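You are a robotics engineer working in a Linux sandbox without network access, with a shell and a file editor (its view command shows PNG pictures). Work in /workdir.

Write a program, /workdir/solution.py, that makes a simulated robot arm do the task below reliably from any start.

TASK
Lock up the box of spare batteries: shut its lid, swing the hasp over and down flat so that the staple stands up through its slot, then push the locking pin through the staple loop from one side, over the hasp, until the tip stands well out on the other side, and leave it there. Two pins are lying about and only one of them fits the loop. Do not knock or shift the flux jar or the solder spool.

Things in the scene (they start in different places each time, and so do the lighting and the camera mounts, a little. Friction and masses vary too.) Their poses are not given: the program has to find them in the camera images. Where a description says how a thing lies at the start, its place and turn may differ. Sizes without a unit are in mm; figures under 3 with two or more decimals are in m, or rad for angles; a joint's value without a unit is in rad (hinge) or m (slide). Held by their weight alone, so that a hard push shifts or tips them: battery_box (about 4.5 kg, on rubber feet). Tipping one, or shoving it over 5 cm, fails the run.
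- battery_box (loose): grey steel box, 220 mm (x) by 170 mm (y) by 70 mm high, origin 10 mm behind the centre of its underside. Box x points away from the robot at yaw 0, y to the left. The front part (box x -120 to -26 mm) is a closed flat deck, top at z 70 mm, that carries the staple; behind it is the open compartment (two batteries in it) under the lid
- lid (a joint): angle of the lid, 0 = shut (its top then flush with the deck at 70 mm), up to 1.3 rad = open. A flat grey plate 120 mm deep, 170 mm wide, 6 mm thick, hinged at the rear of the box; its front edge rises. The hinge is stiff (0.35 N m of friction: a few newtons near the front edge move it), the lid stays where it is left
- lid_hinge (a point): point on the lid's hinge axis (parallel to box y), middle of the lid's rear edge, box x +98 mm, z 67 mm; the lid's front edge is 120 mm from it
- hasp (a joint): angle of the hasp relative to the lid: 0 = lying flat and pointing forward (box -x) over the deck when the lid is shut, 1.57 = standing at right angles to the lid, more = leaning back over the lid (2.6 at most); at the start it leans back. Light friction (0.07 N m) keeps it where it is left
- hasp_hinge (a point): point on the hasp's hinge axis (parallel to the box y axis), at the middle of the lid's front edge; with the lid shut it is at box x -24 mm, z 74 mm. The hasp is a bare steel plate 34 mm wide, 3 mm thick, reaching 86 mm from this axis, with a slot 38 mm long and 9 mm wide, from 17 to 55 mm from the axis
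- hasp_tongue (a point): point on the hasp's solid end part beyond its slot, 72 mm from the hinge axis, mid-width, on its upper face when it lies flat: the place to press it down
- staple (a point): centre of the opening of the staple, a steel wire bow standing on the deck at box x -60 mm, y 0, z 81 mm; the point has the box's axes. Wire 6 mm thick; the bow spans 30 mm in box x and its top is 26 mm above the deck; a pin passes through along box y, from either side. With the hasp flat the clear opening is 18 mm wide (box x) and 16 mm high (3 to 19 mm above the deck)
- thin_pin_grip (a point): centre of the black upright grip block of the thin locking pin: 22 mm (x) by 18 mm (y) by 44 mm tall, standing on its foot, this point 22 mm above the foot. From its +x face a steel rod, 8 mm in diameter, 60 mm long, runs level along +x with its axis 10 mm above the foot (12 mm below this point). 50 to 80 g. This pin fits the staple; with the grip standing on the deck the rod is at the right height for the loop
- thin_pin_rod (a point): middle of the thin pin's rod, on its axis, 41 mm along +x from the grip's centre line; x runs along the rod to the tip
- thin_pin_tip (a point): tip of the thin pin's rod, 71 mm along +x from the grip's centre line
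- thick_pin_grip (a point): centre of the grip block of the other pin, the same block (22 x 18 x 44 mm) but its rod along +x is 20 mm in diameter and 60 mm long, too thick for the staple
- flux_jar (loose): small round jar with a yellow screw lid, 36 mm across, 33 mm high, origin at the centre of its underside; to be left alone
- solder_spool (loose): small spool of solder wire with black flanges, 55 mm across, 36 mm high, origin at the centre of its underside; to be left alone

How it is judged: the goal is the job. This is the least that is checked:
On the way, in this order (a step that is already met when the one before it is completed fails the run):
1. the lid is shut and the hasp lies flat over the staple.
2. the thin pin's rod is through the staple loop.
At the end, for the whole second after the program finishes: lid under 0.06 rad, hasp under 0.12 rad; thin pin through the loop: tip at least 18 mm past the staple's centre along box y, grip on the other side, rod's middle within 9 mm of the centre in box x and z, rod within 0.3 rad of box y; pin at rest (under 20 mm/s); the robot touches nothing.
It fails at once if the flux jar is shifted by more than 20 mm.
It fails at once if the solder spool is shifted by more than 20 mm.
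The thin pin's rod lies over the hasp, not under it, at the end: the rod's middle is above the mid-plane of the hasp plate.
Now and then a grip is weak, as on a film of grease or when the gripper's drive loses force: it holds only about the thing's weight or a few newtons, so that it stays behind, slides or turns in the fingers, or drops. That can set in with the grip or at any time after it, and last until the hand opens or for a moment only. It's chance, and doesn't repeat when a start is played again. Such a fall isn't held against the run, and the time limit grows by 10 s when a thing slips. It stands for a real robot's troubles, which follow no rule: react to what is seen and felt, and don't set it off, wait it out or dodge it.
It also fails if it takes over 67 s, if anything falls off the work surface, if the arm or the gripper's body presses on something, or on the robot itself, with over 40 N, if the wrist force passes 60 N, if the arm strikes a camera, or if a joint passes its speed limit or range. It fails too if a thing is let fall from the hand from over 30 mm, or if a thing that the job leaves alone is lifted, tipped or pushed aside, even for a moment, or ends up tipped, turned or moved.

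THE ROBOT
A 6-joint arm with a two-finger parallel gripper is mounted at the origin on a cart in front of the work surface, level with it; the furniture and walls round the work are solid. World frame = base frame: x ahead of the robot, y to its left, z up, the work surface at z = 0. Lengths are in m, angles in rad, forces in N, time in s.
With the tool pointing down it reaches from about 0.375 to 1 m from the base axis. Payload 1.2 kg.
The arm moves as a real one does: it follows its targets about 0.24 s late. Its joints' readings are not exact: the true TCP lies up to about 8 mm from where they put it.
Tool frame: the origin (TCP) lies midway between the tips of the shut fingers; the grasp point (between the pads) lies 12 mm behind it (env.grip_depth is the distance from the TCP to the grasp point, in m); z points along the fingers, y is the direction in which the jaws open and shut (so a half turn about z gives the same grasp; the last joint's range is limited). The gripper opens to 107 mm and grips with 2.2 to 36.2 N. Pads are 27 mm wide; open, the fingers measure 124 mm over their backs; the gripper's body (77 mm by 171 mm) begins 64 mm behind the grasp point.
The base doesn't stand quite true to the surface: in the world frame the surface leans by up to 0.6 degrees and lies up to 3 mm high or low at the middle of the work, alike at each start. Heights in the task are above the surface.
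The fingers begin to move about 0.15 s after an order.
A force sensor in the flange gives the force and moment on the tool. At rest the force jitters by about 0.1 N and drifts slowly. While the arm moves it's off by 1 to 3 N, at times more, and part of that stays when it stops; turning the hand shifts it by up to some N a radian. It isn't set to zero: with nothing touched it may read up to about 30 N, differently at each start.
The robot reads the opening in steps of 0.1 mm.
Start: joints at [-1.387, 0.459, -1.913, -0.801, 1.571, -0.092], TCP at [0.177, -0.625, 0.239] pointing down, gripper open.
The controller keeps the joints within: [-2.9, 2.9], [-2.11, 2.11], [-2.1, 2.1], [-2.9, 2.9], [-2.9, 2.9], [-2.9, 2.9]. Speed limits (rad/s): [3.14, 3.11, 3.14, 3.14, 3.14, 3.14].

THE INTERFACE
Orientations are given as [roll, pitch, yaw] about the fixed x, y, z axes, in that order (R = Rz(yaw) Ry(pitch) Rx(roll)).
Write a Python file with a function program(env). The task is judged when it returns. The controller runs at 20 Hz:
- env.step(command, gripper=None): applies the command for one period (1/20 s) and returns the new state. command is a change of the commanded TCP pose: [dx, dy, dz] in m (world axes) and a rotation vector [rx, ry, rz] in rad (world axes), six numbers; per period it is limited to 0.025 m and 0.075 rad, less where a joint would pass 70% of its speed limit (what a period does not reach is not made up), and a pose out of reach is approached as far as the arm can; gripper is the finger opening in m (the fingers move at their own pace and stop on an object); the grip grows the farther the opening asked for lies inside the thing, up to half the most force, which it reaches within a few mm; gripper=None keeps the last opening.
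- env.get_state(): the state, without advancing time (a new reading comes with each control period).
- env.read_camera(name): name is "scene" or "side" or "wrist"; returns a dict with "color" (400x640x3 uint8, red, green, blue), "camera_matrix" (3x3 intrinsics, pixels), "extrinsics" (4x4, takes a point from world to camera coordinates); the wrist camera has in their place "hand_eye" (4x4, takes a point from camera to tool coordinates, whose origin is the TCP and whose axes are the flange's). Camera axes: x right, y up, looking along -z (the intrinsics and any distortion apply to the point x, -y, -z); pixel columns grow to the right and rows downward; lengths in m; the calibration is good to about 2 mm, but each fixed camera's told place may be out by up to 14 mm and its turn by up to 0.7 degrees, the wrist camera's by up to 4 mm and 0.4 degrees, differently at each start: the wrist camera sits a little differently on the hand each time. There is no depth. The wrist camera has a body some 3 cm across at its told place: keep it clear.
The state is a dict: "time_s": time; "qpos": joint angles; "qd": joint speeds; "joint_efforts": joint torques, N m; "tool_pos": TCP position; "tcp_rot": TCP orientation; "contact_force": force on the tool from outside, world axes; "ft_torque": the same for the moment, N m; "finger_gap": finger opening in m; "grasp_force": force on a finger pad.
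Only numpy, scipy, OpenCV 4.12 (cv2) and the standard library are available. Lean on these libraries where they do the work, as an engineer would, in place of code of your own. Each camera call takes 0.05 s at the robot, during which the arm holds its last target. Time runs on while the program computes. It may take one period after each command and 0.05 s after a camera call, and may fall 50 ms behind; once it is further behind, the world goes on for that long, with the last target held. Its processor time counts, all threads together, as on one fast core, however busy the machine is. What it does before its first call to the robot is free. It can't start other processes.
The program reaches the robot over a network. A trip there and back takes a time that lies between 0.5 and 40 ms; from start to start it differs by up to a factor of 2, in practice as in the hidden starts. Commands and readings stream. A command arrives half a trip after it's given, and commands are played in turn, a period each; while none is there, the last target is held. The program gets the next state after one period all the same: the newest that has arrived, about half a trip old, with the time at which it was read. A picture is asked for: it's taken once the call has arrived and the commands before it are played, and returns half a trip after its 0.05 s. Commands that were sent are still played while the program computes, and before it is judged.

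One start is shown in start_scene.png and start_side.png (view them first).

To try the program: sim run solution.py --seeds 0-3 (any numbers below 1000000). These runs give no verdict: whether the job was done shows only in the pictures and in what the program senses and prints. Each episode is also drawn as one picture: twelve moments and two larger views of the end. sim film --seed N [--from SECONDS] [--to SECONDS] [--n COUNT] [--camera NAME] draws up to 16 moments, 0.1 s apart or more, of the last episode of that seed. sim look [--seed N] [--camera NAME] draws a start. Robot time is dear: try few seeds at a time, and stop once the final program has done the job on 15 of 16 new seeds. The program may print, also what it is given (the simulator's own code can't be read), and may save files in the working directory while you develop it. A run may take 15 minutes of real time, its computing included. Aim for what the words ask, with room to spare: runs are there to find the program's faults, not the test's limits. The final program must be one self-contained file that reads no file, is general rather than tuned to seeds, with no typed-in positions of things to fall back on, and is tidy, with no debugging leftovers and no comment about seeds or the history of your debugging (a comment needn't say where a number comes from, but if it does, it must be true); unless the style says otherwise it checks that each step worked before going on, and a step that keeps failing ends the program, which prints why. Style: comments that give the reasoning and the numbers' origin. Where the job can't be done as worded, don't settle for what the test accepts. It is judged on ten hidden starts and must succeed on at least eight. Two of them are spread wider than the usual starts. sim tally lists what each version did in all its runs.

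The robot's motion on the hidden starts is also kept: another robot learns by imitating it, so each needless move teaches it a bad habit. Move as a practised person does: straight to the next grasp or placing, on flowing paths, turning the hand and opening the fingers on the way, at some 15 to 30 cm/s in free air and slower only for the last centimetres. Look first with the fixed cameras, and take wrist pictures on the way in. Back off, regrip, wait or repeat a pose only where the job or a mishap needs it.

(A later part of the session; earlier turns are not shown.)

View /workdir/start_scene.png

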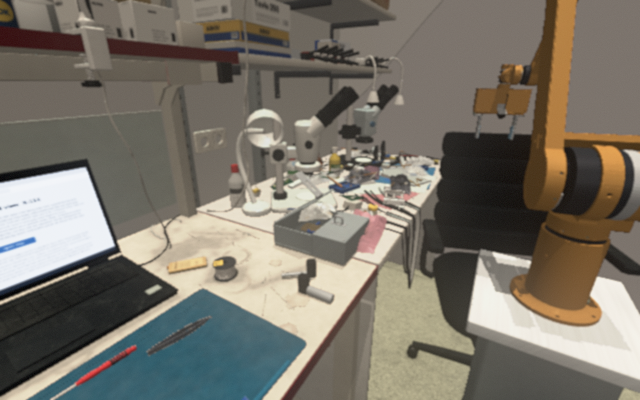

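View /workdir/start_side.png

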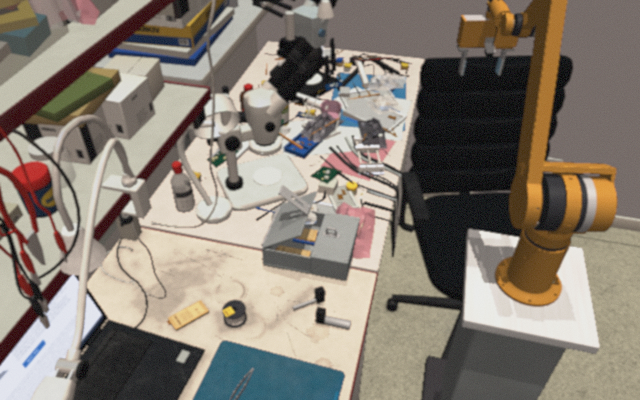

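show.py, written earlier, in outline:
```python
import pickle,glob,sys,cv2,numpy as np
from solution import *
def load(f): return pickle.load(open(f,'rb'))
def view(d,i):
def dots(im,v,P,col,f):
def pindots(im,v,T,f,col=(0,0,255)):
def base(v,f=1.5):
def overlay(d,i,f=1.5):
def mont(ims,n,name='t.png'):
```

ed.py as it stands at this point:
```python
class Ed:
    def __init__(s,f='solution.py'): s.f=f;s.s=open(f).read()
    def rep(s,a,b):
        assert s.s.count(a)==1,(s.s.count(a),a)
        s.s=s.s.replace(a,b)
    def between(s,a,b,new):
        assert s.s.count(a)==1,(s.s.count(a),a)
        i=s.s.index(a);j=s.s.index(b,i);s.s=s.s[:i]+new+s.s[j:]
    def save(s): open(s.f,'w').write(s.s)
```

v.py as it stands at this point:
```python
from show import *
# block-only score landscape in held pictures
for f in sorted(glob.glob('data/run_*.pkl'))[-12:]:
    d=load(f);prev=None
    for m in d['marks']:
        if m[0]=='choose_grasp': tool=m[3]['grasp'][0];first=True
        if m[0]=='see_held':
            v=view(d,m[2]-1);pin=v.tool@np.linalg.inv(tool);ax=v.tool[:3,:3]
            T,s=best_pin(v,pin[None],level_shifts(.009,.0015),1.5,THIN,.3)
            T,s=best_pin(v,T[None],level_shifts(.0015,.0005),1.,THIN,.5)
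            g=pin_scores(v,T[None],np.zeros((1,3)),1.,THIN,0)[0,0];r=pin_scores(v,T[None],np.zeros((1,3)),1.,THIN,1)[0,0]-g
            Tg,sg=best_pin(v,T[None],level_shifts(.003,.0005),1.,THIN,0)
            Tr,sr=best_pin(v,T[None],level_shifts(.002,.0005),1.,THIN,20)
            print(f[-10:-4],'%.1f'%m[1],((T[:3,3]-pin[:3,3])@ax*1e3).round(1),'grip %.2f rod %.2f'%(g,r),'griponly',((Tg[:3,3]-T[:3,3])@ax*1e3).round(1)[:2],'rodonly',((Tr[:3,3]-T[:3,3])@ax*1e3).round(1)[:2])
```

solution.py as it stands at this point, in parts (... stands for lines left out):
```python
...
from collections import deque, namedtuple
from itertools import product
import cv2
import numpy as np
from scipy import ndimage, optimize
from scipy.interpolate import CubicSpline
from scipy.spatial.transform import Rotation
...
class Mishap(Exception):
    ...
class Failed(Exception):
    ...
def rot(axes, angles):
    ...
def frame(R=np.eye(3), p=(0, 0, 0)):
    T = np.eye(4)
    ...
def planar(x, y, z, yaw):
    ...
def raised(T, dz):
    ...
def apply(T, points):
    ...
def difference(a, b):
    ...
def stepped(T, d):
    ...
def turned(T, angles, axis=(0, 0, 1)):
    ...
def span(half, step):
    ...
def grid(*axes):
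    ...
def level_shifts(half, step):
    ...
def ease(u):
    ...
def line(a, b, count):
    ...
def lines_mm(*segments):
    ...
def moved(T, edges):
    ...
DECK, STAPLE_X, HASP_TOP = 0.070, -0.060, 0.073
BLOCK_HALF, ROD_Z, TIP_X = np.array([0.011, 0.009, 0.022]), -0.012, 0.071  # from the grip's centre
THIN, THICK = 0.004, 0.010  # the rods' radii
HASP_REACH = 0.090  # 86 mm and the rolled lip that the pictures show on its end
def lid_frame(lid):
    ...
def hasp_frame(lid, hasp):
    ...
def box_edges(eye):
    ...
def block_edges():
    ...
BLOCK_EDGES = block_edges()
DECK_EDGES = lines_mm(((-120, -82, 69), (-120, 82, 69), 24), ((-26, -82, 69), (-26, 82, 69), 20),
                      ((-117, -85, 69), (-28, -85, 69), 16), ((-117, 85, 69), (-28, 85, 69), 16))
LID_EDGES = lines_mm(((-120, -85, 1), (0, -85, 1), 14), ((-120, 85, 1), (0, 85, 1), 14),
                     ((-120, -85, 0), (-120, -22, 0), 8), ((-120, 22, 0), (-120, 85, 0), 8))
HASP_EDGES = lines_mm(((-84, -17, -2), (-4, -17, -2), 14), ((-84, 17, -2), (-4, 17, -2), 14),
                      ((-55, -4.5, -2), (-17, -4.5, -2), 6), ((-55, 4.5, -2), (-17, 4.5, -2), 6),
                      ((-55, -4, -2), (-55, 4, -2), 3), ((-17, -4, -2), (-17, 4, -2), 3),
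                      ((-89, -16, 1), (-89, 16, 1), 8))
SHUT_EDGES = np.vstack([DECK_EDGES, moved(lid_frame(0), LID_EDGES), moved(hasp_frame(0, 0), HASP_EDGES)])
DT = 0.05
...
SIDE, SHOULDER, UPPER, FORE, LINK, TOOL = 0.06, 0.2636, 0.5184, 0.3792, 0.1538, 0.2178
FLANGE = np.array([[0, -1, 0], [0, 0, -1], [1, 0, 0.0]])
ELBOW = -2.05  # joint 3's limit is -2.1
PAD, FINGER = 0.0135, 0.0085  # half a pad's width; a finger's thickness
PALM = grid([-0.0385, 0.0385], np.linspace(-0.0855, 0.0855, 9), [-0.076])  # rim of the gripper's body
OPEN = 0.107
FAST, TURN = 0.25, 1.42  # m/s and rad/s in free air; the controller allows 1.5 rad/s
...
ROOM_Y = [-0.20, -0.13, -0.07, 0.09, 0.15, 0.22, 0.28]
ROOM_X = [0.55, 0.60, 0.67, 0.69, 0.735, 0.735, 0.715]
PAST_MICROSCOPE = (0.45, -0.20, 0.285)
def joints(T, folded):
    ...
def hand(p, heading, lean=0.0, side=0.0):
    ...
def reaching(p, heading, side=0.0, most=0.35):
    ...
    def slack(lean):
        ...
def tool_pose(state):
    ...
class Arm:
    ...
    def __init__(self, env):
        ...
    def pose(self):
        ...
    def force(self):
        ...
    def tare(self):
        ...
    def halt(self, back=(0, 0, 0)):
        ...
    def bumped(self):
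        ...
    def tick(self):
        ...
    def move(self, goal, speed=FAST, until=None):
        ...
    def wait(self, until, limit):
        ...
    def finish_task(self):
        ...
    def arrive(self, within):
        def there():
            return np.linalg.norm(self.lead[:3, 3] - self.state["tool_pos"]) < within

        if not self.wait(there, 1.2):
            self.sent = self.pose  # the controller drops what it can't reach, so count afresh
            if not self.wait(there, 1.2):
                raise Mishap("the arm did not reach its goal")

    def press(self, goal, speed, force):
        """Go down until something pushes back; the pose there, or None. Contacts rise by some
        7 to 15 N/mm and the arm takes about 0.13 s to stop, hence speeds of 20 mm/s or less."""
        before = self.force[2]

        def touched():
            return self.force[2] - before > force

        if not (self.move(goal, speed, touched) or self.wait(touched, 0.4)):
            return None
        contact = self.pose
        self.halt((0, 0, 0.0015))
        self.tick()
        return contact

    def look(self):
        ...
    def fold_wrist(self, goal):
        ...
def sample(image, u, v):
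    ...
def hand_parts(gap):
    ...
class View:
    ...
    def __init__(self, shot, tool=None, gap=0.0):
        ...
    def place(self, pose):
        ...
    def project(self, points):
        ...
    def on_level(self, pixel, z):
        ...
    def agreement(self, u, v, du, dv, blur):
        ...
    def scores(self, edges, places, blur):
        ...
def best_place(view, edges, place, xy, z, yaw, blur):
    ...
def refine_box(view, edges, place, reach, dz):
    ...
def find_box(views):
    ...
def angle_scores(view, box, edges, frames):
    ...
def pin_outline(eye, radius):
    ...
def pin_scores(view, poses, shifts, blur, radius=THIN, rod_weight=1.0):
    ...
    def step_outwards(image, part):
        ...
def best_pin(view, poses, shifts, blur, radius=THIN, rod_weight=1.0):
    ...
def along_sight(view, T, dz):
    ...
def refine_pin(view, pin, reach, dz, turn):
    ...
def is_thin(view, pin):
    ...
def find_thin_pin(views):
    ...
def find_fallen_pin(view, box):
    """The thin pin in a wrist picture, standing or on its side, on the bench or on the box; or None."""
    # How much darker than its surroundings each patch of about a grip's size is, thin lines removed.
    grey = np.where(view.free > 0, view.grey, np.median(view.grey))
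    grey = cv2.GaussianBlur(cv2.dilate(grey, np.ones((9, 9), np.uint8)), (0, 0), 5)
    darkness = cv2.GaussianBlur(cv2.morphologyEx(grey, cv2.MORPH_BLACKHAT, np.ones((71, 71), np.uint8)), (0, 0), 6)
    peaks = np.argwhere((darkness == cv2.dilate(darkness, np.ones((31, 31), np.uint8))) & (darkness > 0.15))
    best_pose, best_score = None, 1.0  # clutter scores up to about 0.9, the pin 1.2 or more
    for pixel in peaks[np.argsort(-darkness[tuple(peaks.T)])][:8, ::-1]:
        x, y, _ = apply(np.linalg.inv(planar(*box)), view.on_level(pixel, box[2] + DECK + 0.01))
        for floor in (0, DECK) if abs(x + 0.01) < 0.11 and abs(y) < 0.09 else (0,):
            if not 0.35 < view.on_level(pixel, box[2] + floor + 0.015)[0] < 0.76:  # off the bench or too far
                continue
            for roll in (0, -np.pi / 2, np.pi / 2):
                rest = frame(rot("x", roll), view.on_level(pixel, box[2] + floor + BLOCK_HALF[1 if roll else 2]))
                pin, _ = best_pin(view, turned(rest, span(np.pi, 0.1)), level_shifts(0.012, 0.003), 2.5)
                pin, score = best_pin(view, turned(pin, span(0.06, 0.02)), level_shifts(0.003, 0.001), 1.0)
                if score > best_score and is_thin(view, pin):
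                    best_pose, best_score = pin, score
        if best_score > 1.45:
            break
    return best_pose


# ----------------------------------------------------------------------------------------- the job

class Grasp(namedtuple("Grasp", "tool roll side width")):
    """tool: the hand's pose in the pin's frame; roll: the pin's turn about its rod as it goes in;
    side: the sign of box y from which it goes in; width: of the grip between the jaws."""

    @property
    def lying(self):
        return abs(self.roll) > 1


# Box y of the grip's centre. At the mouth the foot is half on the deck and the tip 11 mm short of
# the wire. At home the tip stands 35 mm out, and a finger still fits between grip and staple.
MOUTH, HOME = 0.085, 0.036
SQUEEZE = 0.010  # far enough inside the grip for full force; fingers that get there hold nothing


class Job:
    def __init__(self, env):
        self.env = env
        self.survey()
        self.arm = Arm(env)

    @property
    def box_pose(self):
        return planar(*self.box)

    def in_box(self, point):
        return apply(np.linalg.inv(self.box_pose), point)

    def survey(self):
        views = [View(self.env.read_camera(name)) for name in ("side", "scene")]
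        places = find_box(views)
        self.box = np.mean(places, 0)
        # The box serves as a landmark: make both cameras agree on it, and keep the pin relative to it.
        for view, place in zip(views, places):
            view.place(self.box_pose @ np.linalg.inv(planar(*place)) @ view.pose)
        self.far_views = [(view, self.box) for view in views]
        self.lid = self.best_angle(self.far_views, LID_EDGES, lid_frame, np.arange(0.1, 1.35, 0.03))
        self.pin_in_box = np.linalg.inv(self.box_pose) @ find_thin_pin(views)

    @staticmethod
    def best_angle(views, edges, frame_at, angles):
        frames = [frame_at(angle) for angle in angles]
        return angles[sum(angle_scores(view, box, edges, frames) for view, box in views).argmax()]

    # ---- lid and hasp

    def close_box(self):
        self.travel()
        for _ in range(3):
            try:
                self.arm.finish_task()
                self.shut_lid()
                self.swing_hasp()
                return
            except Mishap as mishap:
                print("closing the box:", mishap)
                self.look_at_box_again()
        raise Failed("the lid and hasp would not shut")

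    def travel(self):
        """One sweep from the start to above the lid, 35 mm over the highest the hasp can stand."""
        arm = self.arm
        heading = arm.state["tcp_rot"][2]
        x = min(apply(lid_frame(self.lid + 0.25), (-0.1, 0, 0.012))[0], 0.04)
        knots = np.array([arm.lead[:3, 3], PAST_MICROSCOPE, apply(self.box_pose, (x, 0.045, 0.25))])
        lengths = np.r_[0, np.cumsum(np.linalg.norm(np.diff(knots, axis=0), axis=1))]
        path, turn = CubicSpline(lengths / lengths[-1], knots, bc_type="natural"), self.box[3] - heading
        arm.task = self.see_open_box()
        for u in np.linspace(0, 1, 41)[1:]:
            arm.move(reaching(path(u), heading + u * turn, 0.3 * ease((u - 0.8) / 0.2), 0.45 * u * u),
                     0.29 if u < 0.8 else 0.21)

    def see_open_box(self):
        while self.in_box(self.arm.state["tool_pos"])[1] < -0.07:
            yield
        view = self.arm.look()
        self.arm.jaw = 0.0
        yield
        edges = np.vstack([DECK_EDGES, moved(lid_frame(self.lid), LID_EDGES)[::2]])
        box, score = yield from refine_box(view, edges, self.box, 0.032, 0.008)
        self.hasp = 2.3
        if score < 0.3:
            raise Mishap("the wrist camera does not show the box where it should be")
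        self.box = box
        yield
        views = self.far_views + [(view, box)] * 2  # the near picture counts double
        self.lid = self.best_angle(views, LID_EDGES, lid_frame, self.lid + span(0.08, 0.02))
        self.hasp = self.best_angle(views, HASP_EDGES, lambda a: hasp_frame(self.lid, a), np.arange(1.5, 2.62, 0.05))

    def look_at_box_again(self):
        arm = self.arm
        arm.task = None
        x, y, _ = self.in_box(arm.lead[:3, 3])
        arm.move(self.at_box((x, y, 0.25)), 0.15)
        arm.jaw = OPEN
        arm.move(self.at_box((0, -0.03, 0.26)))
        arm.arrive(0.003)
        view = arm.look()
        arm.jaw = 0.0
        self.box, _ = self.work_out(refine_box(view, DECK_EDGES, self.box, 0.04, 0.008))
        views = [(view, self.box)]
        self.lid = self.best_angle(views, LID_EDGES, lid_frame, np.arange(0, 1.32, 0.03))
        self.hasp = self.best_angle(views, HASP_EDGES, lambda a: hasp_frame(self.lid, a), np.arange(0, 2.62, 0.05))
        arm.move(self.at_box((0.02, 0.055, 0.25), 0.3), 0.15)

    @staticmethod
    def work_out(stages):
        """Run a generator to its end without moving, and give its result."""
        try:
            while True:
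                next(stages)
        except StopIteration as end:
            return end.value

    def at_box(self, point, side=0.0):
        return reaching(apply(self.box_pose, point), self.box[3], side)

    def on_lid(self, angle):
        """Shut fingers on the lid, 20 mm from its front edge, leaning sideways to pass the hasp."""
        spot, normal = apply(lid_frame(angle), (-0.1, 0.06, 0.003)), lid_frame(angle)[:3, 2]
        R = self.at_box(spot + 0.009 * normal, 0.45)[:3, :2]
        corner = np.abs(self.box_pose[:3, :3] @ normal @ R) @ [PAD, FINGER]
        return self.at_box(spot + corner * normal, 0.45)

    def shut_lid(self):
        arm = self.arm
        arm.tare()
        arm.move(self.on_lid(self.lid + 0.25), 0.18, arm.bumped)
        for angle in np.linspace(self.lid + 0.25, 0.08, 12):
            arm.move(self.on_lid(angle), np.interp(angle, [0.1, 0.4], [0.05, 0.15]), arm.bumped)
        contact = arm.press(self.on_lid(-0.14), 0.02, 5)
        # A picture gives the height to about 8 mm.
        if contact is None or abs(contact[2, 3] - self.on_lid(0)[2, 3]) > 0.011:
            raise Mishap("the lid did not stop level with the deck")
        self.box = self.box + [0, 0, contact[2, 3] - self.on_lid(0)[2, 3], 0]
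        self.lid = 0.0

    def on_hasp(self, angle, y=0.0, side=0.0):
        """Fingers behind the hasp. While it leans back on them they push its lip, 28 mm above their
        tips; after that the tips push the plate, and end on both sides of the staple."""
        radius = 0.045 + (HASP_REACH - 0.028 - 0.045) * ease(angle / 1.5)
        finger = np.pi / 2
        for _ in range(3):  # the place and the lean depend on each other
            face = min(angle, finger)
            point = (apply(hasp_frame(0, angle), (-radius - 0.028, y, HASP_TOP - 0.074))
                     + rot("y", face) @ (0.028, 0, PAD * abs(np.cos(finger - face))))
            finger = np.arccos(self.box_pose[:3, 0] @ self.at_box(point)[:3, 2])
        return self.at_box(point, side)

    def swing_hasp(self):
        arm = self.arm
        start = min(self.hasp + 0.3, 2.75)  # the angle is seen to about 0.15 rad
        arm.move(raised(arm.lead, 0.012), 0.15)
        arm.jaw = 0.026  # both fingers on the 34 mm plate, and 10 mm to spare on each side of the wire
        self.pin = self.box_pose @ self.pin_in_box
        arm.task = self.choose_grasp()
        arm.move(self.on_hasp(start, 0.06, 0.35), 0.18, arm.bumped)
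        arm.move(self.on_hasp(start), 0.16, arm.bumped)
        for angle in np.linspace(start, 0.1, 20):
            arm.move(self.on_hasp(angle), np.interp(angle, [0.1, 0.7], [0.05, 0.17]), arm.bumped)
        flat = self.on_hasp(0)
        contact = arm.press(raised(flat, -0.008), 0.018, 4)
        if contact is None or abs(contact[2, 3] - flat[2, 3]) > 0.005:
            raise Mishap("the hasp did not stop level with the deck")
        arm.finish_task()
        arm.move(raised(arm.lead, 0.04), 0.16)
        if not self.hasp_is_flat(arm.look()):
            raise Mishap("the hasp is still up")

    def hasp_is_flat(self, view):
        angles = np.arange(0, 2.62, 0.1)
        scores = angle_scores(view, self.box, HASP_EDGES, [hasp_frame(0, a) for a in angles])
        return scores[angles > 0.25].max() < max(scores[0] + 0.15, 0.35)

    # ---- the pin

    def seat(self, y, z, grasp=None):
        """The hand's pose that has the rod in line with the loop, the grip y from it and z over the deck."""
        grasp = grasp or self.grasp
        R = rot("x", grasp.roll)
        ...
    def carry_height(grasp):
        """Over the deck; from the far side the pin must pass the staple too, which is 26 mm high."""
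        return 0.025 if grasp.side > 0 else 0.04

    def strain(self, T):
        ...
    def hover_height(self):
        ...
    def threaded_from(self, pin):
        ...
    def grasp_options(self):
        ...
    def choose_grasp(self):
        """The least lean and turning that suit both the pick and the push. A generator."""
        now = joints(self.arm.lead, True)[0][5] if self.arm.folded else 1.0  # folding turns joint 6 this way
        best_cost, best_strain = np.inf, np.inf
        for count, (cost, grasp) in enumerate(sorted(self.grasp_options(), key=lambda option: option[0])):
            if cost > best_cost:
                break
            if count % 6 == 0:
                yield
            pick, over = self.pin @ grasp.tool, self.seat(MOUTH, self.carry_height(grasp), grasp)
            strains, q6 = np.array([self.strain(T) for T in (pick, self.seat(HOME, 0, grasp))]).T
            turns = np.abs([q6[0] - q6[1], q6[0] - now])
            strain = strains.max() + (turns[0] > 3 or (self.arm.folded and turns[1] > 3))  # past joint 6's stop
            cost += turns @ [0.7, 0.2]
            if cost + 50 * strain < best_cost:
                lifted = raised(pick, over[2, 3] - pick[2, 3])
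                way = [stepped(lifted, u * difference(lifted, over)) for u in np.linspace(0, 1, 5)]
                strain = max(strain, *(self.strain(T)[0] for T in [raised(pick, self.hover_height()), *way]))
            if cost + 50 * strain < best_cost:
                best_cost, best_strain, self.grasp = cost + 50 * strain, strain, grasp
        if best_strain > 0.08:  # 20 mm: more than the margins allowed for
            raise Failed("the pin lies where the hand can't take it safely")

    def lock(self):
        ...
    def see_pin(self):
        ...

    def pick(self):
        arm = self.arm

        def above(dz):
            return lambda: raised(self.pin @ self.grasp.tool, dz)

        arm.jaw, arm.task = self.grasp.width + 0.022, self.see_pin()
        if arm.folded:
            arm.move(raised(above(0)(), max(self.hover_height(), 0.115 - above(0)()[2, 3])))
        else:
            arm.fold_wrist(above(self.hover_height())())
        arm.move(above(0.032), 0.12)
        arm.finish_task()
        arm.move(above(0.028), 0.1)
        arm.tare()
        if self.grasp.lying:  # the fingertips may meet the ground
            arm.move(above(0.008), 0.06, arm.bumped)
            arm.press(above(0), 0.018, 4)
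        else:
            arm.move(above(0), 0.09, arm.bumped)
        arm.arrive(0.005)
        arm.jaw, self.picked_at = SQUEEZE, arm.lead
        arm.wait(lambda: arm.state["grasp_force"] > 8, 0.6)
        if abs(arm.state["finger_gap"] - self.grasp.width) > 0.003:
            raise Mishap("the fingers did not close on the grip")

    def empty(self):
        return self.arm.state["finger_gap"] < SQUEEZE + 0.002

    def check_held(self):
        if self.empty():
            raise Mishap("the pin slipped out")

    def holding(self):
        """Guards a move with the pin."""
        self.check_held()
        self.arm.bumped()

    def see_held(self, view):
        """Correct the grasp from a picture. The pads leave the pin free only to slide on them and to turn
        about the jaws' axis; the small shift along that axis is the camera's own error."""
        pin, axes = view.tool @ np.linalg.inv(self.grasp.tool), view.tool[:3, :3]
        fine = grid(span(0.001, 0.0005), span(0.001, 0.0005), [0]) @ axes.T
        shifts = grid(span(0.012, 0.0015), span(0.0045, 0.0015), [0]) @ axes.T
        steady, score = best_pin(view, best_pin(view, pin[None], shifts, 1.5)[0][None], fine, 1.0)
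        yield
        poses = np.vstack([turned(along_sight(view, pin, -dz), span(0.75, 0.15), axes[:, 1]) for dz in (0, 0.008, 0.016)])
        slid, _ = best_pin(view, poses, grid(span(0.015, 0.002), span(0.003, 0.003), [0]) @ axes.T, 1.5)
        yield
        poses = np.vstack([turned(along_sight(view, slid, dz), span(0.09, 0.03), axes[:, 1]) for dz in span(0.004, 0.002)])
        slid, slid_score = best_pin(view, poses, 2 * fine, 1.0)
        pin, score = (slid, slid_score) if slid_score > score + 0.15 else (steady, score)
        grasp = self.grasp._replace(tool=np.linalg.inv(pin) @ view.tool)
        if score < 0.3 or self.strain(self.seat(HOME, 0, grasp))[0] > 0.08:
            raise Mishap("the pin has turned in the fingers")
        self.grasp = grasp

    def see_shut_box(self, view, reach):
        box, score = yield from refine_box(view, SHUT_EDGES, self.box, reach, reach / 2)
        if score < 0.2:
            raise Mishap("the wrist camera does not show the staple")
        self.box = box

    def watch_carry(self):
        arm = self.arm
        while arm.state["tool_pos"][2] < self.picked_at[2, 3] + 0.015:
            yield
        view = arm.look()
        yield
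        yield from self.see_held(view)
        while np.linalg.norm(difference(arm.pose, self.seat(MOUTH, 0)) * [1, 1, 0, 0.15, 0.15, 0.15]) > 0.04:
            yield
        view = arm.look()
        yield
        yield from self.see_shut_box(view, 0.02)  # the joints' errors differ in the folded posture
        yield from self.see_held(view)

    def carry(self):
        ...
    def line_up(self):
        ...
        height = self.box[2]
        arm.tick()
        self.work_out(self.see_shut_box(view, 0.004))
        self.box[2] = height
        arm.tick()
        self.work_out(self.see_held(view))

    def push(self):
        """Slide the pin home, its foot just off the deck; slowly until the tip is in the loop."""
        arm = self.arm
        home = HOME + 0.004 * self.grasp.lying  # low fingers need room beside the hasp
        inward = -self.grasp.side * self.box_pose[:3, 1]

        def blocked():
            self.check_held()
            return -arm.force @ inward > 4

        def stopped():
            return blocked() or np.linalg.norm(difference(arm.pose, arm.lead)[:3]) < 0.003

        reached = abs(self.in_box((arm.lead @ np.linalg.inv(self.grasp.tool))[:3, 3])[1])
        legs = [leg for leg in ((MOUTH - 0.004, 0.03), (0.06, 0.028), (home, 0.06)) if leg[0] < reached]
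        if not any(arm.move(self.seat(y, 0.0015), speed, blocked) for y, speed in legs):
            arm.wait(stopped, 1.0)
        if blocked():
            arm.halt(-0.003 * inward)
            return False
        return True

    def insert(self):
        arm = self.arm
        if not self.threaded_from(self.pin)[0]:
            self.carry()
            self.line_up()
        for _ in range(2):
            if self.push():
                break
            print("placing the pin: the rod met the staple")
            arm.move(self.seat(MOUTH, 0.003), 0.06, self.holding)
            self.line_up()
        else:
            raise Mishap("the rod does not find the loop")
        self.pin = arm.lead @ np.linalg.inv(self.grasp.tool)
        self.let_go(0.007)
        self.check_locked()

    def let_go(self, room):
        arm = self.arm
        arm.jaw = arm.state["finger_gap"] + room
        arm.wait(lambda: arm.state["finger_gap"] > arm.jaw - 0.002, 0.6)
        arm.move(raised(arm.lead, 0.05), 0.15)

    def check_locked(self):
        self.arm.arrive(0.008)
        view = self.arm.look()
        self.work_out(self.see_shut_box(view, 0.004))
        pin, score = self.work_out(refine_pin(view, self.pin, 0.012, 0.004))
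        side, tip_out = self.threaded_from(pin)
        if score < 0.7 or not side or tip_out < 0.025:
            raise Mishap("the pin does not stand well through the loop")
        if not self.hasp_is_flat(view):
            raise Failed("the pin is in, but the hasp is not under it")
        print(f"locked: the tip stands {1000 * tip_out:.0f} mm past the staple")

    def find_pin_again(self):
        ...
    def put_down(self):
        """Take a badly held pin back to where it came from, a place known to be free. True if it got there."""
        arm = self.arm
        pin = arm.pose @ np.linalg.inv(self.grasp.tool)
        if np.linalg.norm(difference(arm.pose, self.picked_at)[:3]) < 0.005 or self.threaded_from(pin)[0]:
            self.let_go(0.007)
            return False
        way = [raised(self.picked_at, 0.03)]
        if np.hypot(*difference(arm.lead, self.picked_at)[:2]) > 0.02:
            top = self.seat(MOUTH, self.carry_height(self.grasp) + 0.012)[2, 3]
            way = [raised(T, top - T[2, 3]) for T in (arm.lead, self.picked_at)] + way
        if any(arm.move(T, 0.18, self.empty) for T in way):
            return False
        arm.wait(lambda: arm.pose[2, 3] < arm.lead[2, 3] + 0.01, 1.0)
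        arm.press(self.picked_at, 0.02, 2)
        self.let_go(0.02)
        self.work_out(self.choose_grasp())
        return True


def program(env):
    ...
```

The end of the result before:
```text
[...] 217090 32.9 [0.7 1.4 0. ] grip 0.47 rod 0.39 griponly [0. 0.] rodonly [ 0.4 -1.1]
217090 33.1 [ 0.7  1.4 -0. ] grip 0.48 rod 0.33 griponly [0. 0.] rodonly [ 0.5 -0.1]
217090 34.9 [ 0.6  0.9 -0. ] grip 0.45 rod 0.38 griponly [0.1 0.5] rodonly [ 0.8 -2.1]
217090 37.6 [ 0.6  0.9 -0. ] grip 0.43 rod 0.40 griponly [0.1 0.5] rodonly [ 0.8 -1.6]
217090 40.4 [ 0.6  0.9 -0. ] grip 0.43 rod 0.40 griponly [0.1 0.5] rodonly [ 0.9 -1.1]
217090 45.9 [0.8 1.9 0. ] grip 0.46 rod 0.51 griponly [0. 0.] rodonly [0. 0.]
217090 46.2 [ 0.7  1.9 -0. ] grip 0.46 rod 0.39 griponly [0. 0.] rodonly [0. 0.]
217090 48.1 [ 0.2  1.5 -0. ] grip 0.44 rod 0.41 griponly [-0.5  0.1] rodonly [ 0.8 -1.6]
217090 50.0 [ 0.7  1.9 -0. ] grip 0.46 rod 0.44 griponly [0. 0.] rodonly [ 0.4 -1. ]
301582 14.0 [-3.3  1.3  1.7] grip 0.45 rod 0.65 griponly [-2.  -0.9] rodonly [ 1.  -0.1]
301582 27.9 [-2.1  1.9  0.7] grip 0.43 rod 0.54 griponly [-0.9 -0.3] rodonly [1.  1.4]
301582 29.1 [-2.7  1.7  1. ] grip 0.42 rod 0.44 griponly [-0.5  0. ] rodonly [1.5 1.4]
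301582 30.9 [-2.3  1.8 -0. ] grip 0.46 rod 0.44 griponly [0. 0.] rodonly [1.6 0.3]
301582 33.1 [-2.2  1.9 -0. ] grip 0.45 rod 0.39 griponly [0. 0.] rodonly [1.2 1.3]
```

```bash
cd /workdir && cat > v.py <<'E'
from show import *
d=load('data/run_1799220125685.pkl');trace(d,15.0,17.5,2)
ims=[]
for i in (5,6,7):
    v=view(d,i);im=base(v,3);tool=[m for m in d['marks'] if m[0]=='see_held'][0][3]['grasp'][0]
    pindots(im,v,v.tool@np.linalg.inv(tool),3);ims.append(im[500:1050,350:1100])
mont(ims,3)
E
python v.py
```

View /workdir/t.png

```text
15.03 [491.8 147.5 113.1] [495.8 150.3 120.3] [-13.7   6.4  -6.3] 21.9 18.1
15.13 [492.  147.3 111.5] [493.9 148.8 117.3] [-13.    6.4  -6.5] 22.1 4.3
15.23 [492.4 146.9 108.1] [492.9 148.1 114.9] [-13.5   6.6  -6.1] 21.9 18.1
15.33 [493.  146.4 103.4] [492.6 147.7 112.3] [-13.2   6.2  -6.3] 21.9 18.1
15.43 [493.3 146.1 100. ] [492.7 147.1 108.9] [-13.9   6.6  -5.4] 21.9 18.1
15.53 [493.4 146.   98.1] [492.9 146.6 105. ] [-13.5   6.2  -6.5] 21.9 18.1
15.63 [493.4 146.   96.7] [493.1 146.1 101.7] [-13.9   6.5  -5.6] 21.9 18.1
15.73 [493.4 146.   95.3] [493.2 145.9  99.4] [-13.6   6.6  -6.1] 21.9 18.1
15.83 [493.4 146.   93.9] [493.3 145.8  97.8] [-14.7   7.7   2.3] 21.9 18.1
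16.05 [493.3 145.8  99.3] [493.4 145.8  97.8] [-14.7   7.6  -0.4] 21.9 18.1
16.15 [493.2 145.5  99.4] [493.3 145.6  97.9] [-14.4   6.4  -4.7] 21.9 18.1
16.25 [492.4 144.3  99.9] [493.  145.3  98.2] [-14.9   6.4  -6.1] 21.9 18.1
16.35 [491.4 142.1 100.5] [493.2 144.9  98.9] [-14.4   6.1  -6.2] 21.9 18.1
16.45 [490.6 139.4 100.8] [492.4 143.8  99.7] [-14.    6.9  -5.8] 21.9 18.1
16.55 [490.1 136.7 100.8] [491.6 142.  100.4] [-13.7   6.8  -6.3] 21.9 18.1
16.65 [489.6 133.9 100.8] [491.  139.6 100.8] [-13.2   7.1  -6.6] 21.9 18.1
16.75 [489.1 131.2 100.8] [490.4 137.1 100.9] [-13.7   6.7  -6.1] 21.9 18.1
16.85 [488.6 128.4 100.8] [489.9 134.4 101. ] [-13.8   6.6  -6.2] 21.9 18.1
16.95 [488.1 125.6 100.8] [489.4 131.7 101. ] [-14.1   6.9  -5.9] 21.9 18.1
17.05 [487.5 122.6 100.8] [488.9 129.  101. ] [-13.5   7.3  -5.9] 21.9 18.1
17.15 [486.8 118.2 100.8] [488.3 126.2 101. ] [-14.    6.9  -6.1] 21.9 18.1
17.25 [485.7 112.6 100.8] [487.7 122.9 101. ] [-13.2   6.3  -6.3] 21.9 18.1
17.35 [484.7 106.7 100.8] [487.  118.7 100.9] [-13.5   7.5  -5.8] 21.9 18.1
17.45 [483.7 101.4 100.8] [486.1 113.6 101. ] [-13.2   7.1  -6.4] 21.9 18.1
```

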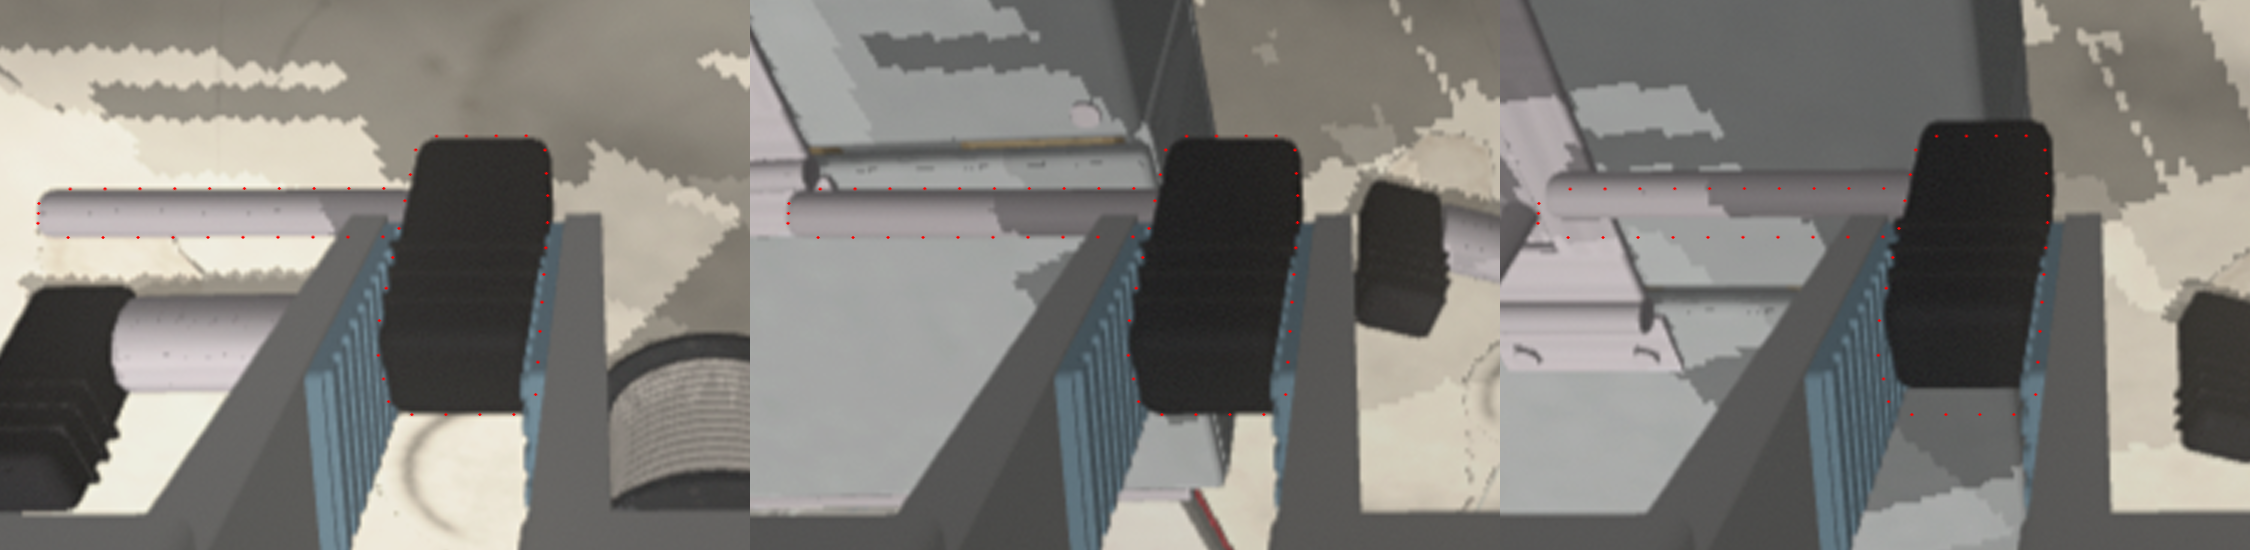

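```bash
cd /workdir && cat > e3.py <<'E'
from ed import Ed
e=Ed()
e.between("        for angle in np.linspace(start, 0.1, 20):","    # ---- the pin",'''        felt = self.hasp < 0.8  # a hasp that is nearly down is only met by the last press
        for angle in np.linspace(start, 0.1, 20):
            arm.move(self.on_hasp(angle), np.interp(angle, [0.1, 0.7], [0.05, 0.17]), arm.bumped)
            felt |= angle < 0.7 and arm.state["grasp_force"] > 0.2  # its friction shows as 0.4 to 0.9 N on the pads
        if not felt:
            raise Mishap("the fingers missed the hasp")
        flat = self.on_hasp(0)
        contact = arm.press(raised(flat, -0.008), 0.018, 4)
        if contact is None or abs(contact[2, 3] - flat[2, 3]) > 0.005:
            raise Mishap("the hasp did not stop level with the deck")
        arm.move(raised(arm.lead, 0.04), 0.16)  # off the staple
        arm.finish_task()

''')
e.rep('''        if best_strain > 0.08:  # 20 mm: more than the margins allowed for
            raise Failed("the pin lies where the hand can't take it safely")
''','''        if best_strain > MOST_STRAIN:
            self.grasp = None
''')
e.rep("SQUEEZE = 0.010","MOST_STRAIN = 0.08  # 20 mm or 0.08 rad: that uses up the margins in Job.strain\nSQUEEZE = 0.010")
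e.rep('''        arm.jaw, arm.task = self.grasp.width + 0.022, self.see_pin()
''','''        if self.grasp is None:
            raise Failed("the pin lies where the hand can't take it safely")
        arm.jaw, arm.task = self.grasp.width + 0.022, self.see_pin()
''')
e.rep("return 0.025 if grasp.side > 0 else 0.04\n","return 0.025 if grasp.side > 0 else 0.045\n")
e.rep('''            raise Mishap("the fingers did not close on the grip")
''','''            raise Mishap("the fingers did not close on the grip")
        self.slid = False
''')
e.between("    def holding(self):","    def see_shut_box(",'''    def holding(self):
        """Guards a move with the pin."""
        self.check_held()
        self.arm.bumped()
        self.slid |= self.arm.state["grasp_force"] < 8  # a firm grip gives 18 N

    def see_held(self, view, height=None):
        """Correct the grasp from a picture, and tell whether the pin had moved in the fingers. A generator.

        The pads leave it free only to slide on them and to turn about the jaws' axis. Its size is no guide
        to its distance, so that is changed only if it rests at a known height. The rod counts for little
        here, because it looks like the box's long edges.
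        """
        pin, axes = view.tool @ np.linalg.inv(self.grasp.tool), view.tool[:3, :3]
        shifts, near = grid(span(0.016, 0.0015), span(0.003, 0.0015), [0]) @ axes.T, level_shifts(0.0015, 0.0005)
        found, score = best_pin(view, pin[None], shifts, 1.5, rod_weight=0.3)
        yield
        pads = view.tool @ frame(p=(0, 0, -0.008))
        swings = turned(pads, span(0.75, 0.1), axes[:, 1]) @ np.linalg.inv(pads) @ pin
        swung, swung_score = best_pin(view, swings, shifts[::2], 1.5, rod_weight=0.3)
        if swung_score > score + 0.12:
            found, _ = best_pin(view, turned(swung, span(0.08, 0.02), axes[:, 1]), near, 1.0, rod_weight=0.5)
        has_moved = np.linalg.norm(apply(found, (TIP_X, 0, ROD_Z)) - apply(pin, (TIP_X, 0, ROD_Z))) > 0.002
        if height is not None:
            found = along_sight(view, found, height - found[2, 3])
        found, score = best_pin(view, found[None], near, 1.0, rod_weight=0.5)
        grasp = self.grasp._replace(tool=np.linalg.inv(found) @ view.tool)
        if score < 0.3 or self.strain(self.seat(HOME, 0, grasp))[0] > 1.5 * MOST_STRAIN:
            raise Mishap("the pin has turned too far in the fingers")
        self.grasp = grasp
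        return has_moved

''')
e.between("    def watch_carry(self):","    def push(self):",'''    def watch_carry(self, at_pick):
        arm = self.arm
        yield from self.see_held(at_pick, self.pin[2, 3])
        while np.linalg.norm(difference(arm.pose, self.seat(MOUTH, 0)) * [1, 1, 0, 0.15, 0.15, 0.15]) > 0.04:
            yield
        view = arm.look()
        yield
        yield from self.see_shut_box(view, 0.02)  # the joints' errors differ in the folded posture
        has_moved = yield from self.see_held(view)
        self.slid |= has_moved

    def carry(self):
        arm = self.arm
        height = self.carry_height(self.grasp)
        arm.task = self.watch_carry(arm.look())
        arm.tare()
        arm.move(raised(arm.lead, max(0.03, self.seat(MOUTH, height)[2, 3] - arm.lead[2, 3])), 0.18, self.holding)
        arm.move(lambda: self.seat(MOUTH + 0.004, height), 0.22, self.holding)
        arm.move(lambda: self.seat(MOUTH + 0.004, 0.017), 0.06, self.holding)
        arm.wait(lambda: self.holding() or arm.task is None, 2.0)
        arm.finish_task()

    def line_up(self):
        """Stand the pin on the deck, which sets the rod's height, and see rod and staple in one picture,
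        so that the camera's errors cancel."""
        arm = self.arm
        arm.tare()
        # A pin that has slid hangs low, so then it is felt for all the way. If nothing is felt, a weak
        # grip has let the deck push the pin up: it stands there all the same.
        if self.slid or arm.press(self.seat(MOUTH, 0.006), 0.04, 5, 0) is None:
            arm.press(self.seat(MOUTH, -0.008), 0.014, 2)
        view = arm.look()
        self.check_held()
        height = self.box[2]
        arm.tick()
        self.work_out(self.see_shut_box(view, 0.004))
        self.box[2] = height
        arm.tick()
        self.work_out(self.see_held(view, (self.seat(MOUTH, 0) @ np.linalg.inv(self.grasp.tool))[2, 3]))

''')
e.rep('''    def press(self, goal, speed, force):''','''    def press(self, goal, speed, force, linger=0.4):''')
e.rep("self.wait(touched, 0.4)","self.wait(touched, linger)")
e.rep('''        self.let_go(0.007)
        self.check_locked()
''','''        self.let_go()
        self.check_locked()
''')
e.rep('''    def let_go(self, room):
        arm = self.arm
        arm.jaw = arm.state["finger_gap"] + room
''','''    def let_go(self):
        """Open and rise. With the jaws along the rod, one finger has only 6 mm to the staple."""
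        arm = self.arm
        arm.jaw = arm.state["finger_gap"] + (0.007 if abs(self.grasp.tool[0, 1]) > 0.7 else 0.02)
''')
e.rep("            self.let_go(0.007)\n","            self.let_go()\n")
e.rep("self.let_go(0.02)","self.let_go()")
e.rep("refine_pin(view, self.pin, 0.012, 0.004)","refine_pin(view, self.pin, 0.012, 0.004, 0.067)")
e.rep('''        if not self.hasp_is_flat(view):
            raise Failed("the pin is in, but the hasp is not under it")
''','''        _, score = best_place(view, moved(hasp_frame(0, 0), HASP_EDGES), self.box, (0.002, 0.001), (0, 1), (0, 1), 1.0)
        if score < 0.28:  # a flat hasp gives over 0.4, bare steel under 0.2
            raise Failed("the pin is in, but the hasp is not seen under it")
''')
e.save()
E
python e3.py
cat > v.py <<'E'
from show import *
import solution,time
for f in sorted(glob.glob('data/run_*.pkl'))[-12:]:
    d=load(f);j=Job.__new__(Job);j.strain=lambda T:(0,0)
    for m in d['marks']:
        if m[0]=='choose_grasp': j.grasp=Grasp(*m[3]['grasp'])
        if m[0]=='see_held':
            j.box=m[3]['box'];v=view(d,m[2]-1);t=time.process_time();r=j.work_out(j.see_held(v));T=j.grasp.tool
            print(f[-10:-4],'%.1f'%m[1],r,(T[:3,3]*1e3).round(1),Rotation.from_matrix(T[:3,:3]).as_euler('xyz').round(2),'%.3f'%(time.process_time()-t))
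E
OMP_NUM_THREADS=1 python v.py
```

```text
018132 13.7 False [1.2 0.6 3. ] [ 3.14  0.   -1.57] 0.022
018132 15.0 False [1.2 0.6 3. ] [ 3.14  0.   -1.57] 0.022
018132 16.3 False [1.2 0.1 3. ] [ 3.14  0.   -1.57] 0.020
031146 17.5 True [-2.7 -0.6  3. ] [ 3.14  0.   -1.57] 0.024
031146 19.0 False [-2.7 -0.6  3. ] [ 3.14  0.   -1.57] 0.026
031146 20.4 False [-2.8 -1.1  3. ] [ 3.14  0.   -1.57] 0.019
125685 13.7 False [-0.3  3.9  3.7] [ 3.14  0.4  -1.57] 0.023
125685 15.0 False [-0.3  3.9  3.7] [ 3.14  0.4  -1.57] 0.020
125685 16.1 True [1.  7.7 4.9] [ 3.14  0.4  -1.57] 0.024
128273 13.8 False [-5.4 -0.2  4.1] [3.14 0.5  0.  ] 0.023
128273 16.1 False [-5.4 -0.2  4.1] [3.14 0.5  0.  ] 0.023
128273 17.7 False [-5.4 -0.2  4.1] [3.14 0.5  0.  ] 0.019
167024 14.0 False [-1.2  0.6  3. ] [ 3.14  0.   -1.57] 0.020
167024 15.0 False [-1.2  0.6  3. ] [ 3.14  0.   -1.57] 0.021
167024 16.4 False [-1.2  0.6  3. ] [ 3.14  0.   -1.57] 0.020
207569 21.9 False [-1.7 -0.5  3. ] [ 3.14  0.   -1.57] 0.022
207569 23.6 False [-1.7 -0.5  3. ] [ 3.14  0.   -1.57] 0.019
207569 25.0 False [-1.7 -0.5  3. ] [ 3.14  0.   -1.57] 0.021
213328 22.0 True [2.2 3.  3.5] [ 3.14  0.2  -1.57] 0.018
213328 23.4 False [2.2 3.  3.5] [ 3.14  0.2  -1.57] 0.019
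213328 24.7 False [1.6 2.6 3.5] [ 3.14  0.2  -1.57] 0.014
215402 12.9 True [ 1.9 -6.1  5.4] [3.14 0.6  1.57] 0.021
215402 15.1 False [ 1.9 -5.6  5.4] [3.14 0.6  1.57] 0.018
215402 16.4 False [ 1.4 -6.2  5.4] [-3.14  0.6   1.57] 0.017
217090 13.8 False [1.4 0.5 3. ] [ 3.14  0.   -1.57] 0.019
217090 15.4 False [1.9 0.4 3. ] [ 3.14  0.   -1.57] 0.021
217090 16.5 False [1.4 0.4 3. ] [ 3.14  0.   -1.57] 0.022
217090 18.8 False [1.4 0.4 3. ] [ 3.14  0.   -1.57] 0.015
217090 25.0 True [1.5 1.5 3. ] [ 3.14  0.   -1.57] 0.019
217090 25.2 False [2.  1.6 3. ] [ 3.14  0.   -1.57] 0.022
217090 27.1 False [2.  1.6 3. ] [ 3.14  0.   -1.57] 0.021
217090 32.9 False [1.4 0.5 3. ] [ 3.14  0.   -1.57] 0.020
217090 33.1 False [1.4 1.  3. ] [ 3.14  0.   -1.57] 0.019
217090 34.9 False [0.9 0.9 3. ] [ 3.14  0.   -1.57] 0.018
217090 37.6 False [0.9 0.9 3. ] [ 3.14  0.   -1.57] 0.022
217090 40.4 False [0.9 0.9 3. ] [ 3.14  0.   -1.57] 0.026
217090 45.9 False [1.9 1.1 3. ] [ 3.14  0.   -1.57] 0.021
217090 46.2 False [1.9 1.1 3. ] [ 3.14  0.   -1.57] 0.022
217090 48.1 False [1.9 1.1 3. ] [ 3.14  0.   -1.57] 0.024
217090 50.0 False [1.9 0.6 3. ] [ 3.14  0.   -1.57] 0.021
301582 14.0 True [1.7 2.2 2.7] [ 3.14  0.5  -1.57] 0.018
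301582 27.9 True [1.2 1.2 3.1] [ 3.14  0.4  -1.57] 0.016
301582 29.1 False [1.7 1.2 3.1] [ 3.14  0.4  -1.57] 0.012
301582 30.9 False [1.7 1.2 3.1] [ 3.14  0.4  -1.57] 0.012
301582 33.1 False [2.2 1.3 3.1] [ 3.14  0.4  -1.57] 0.012
```

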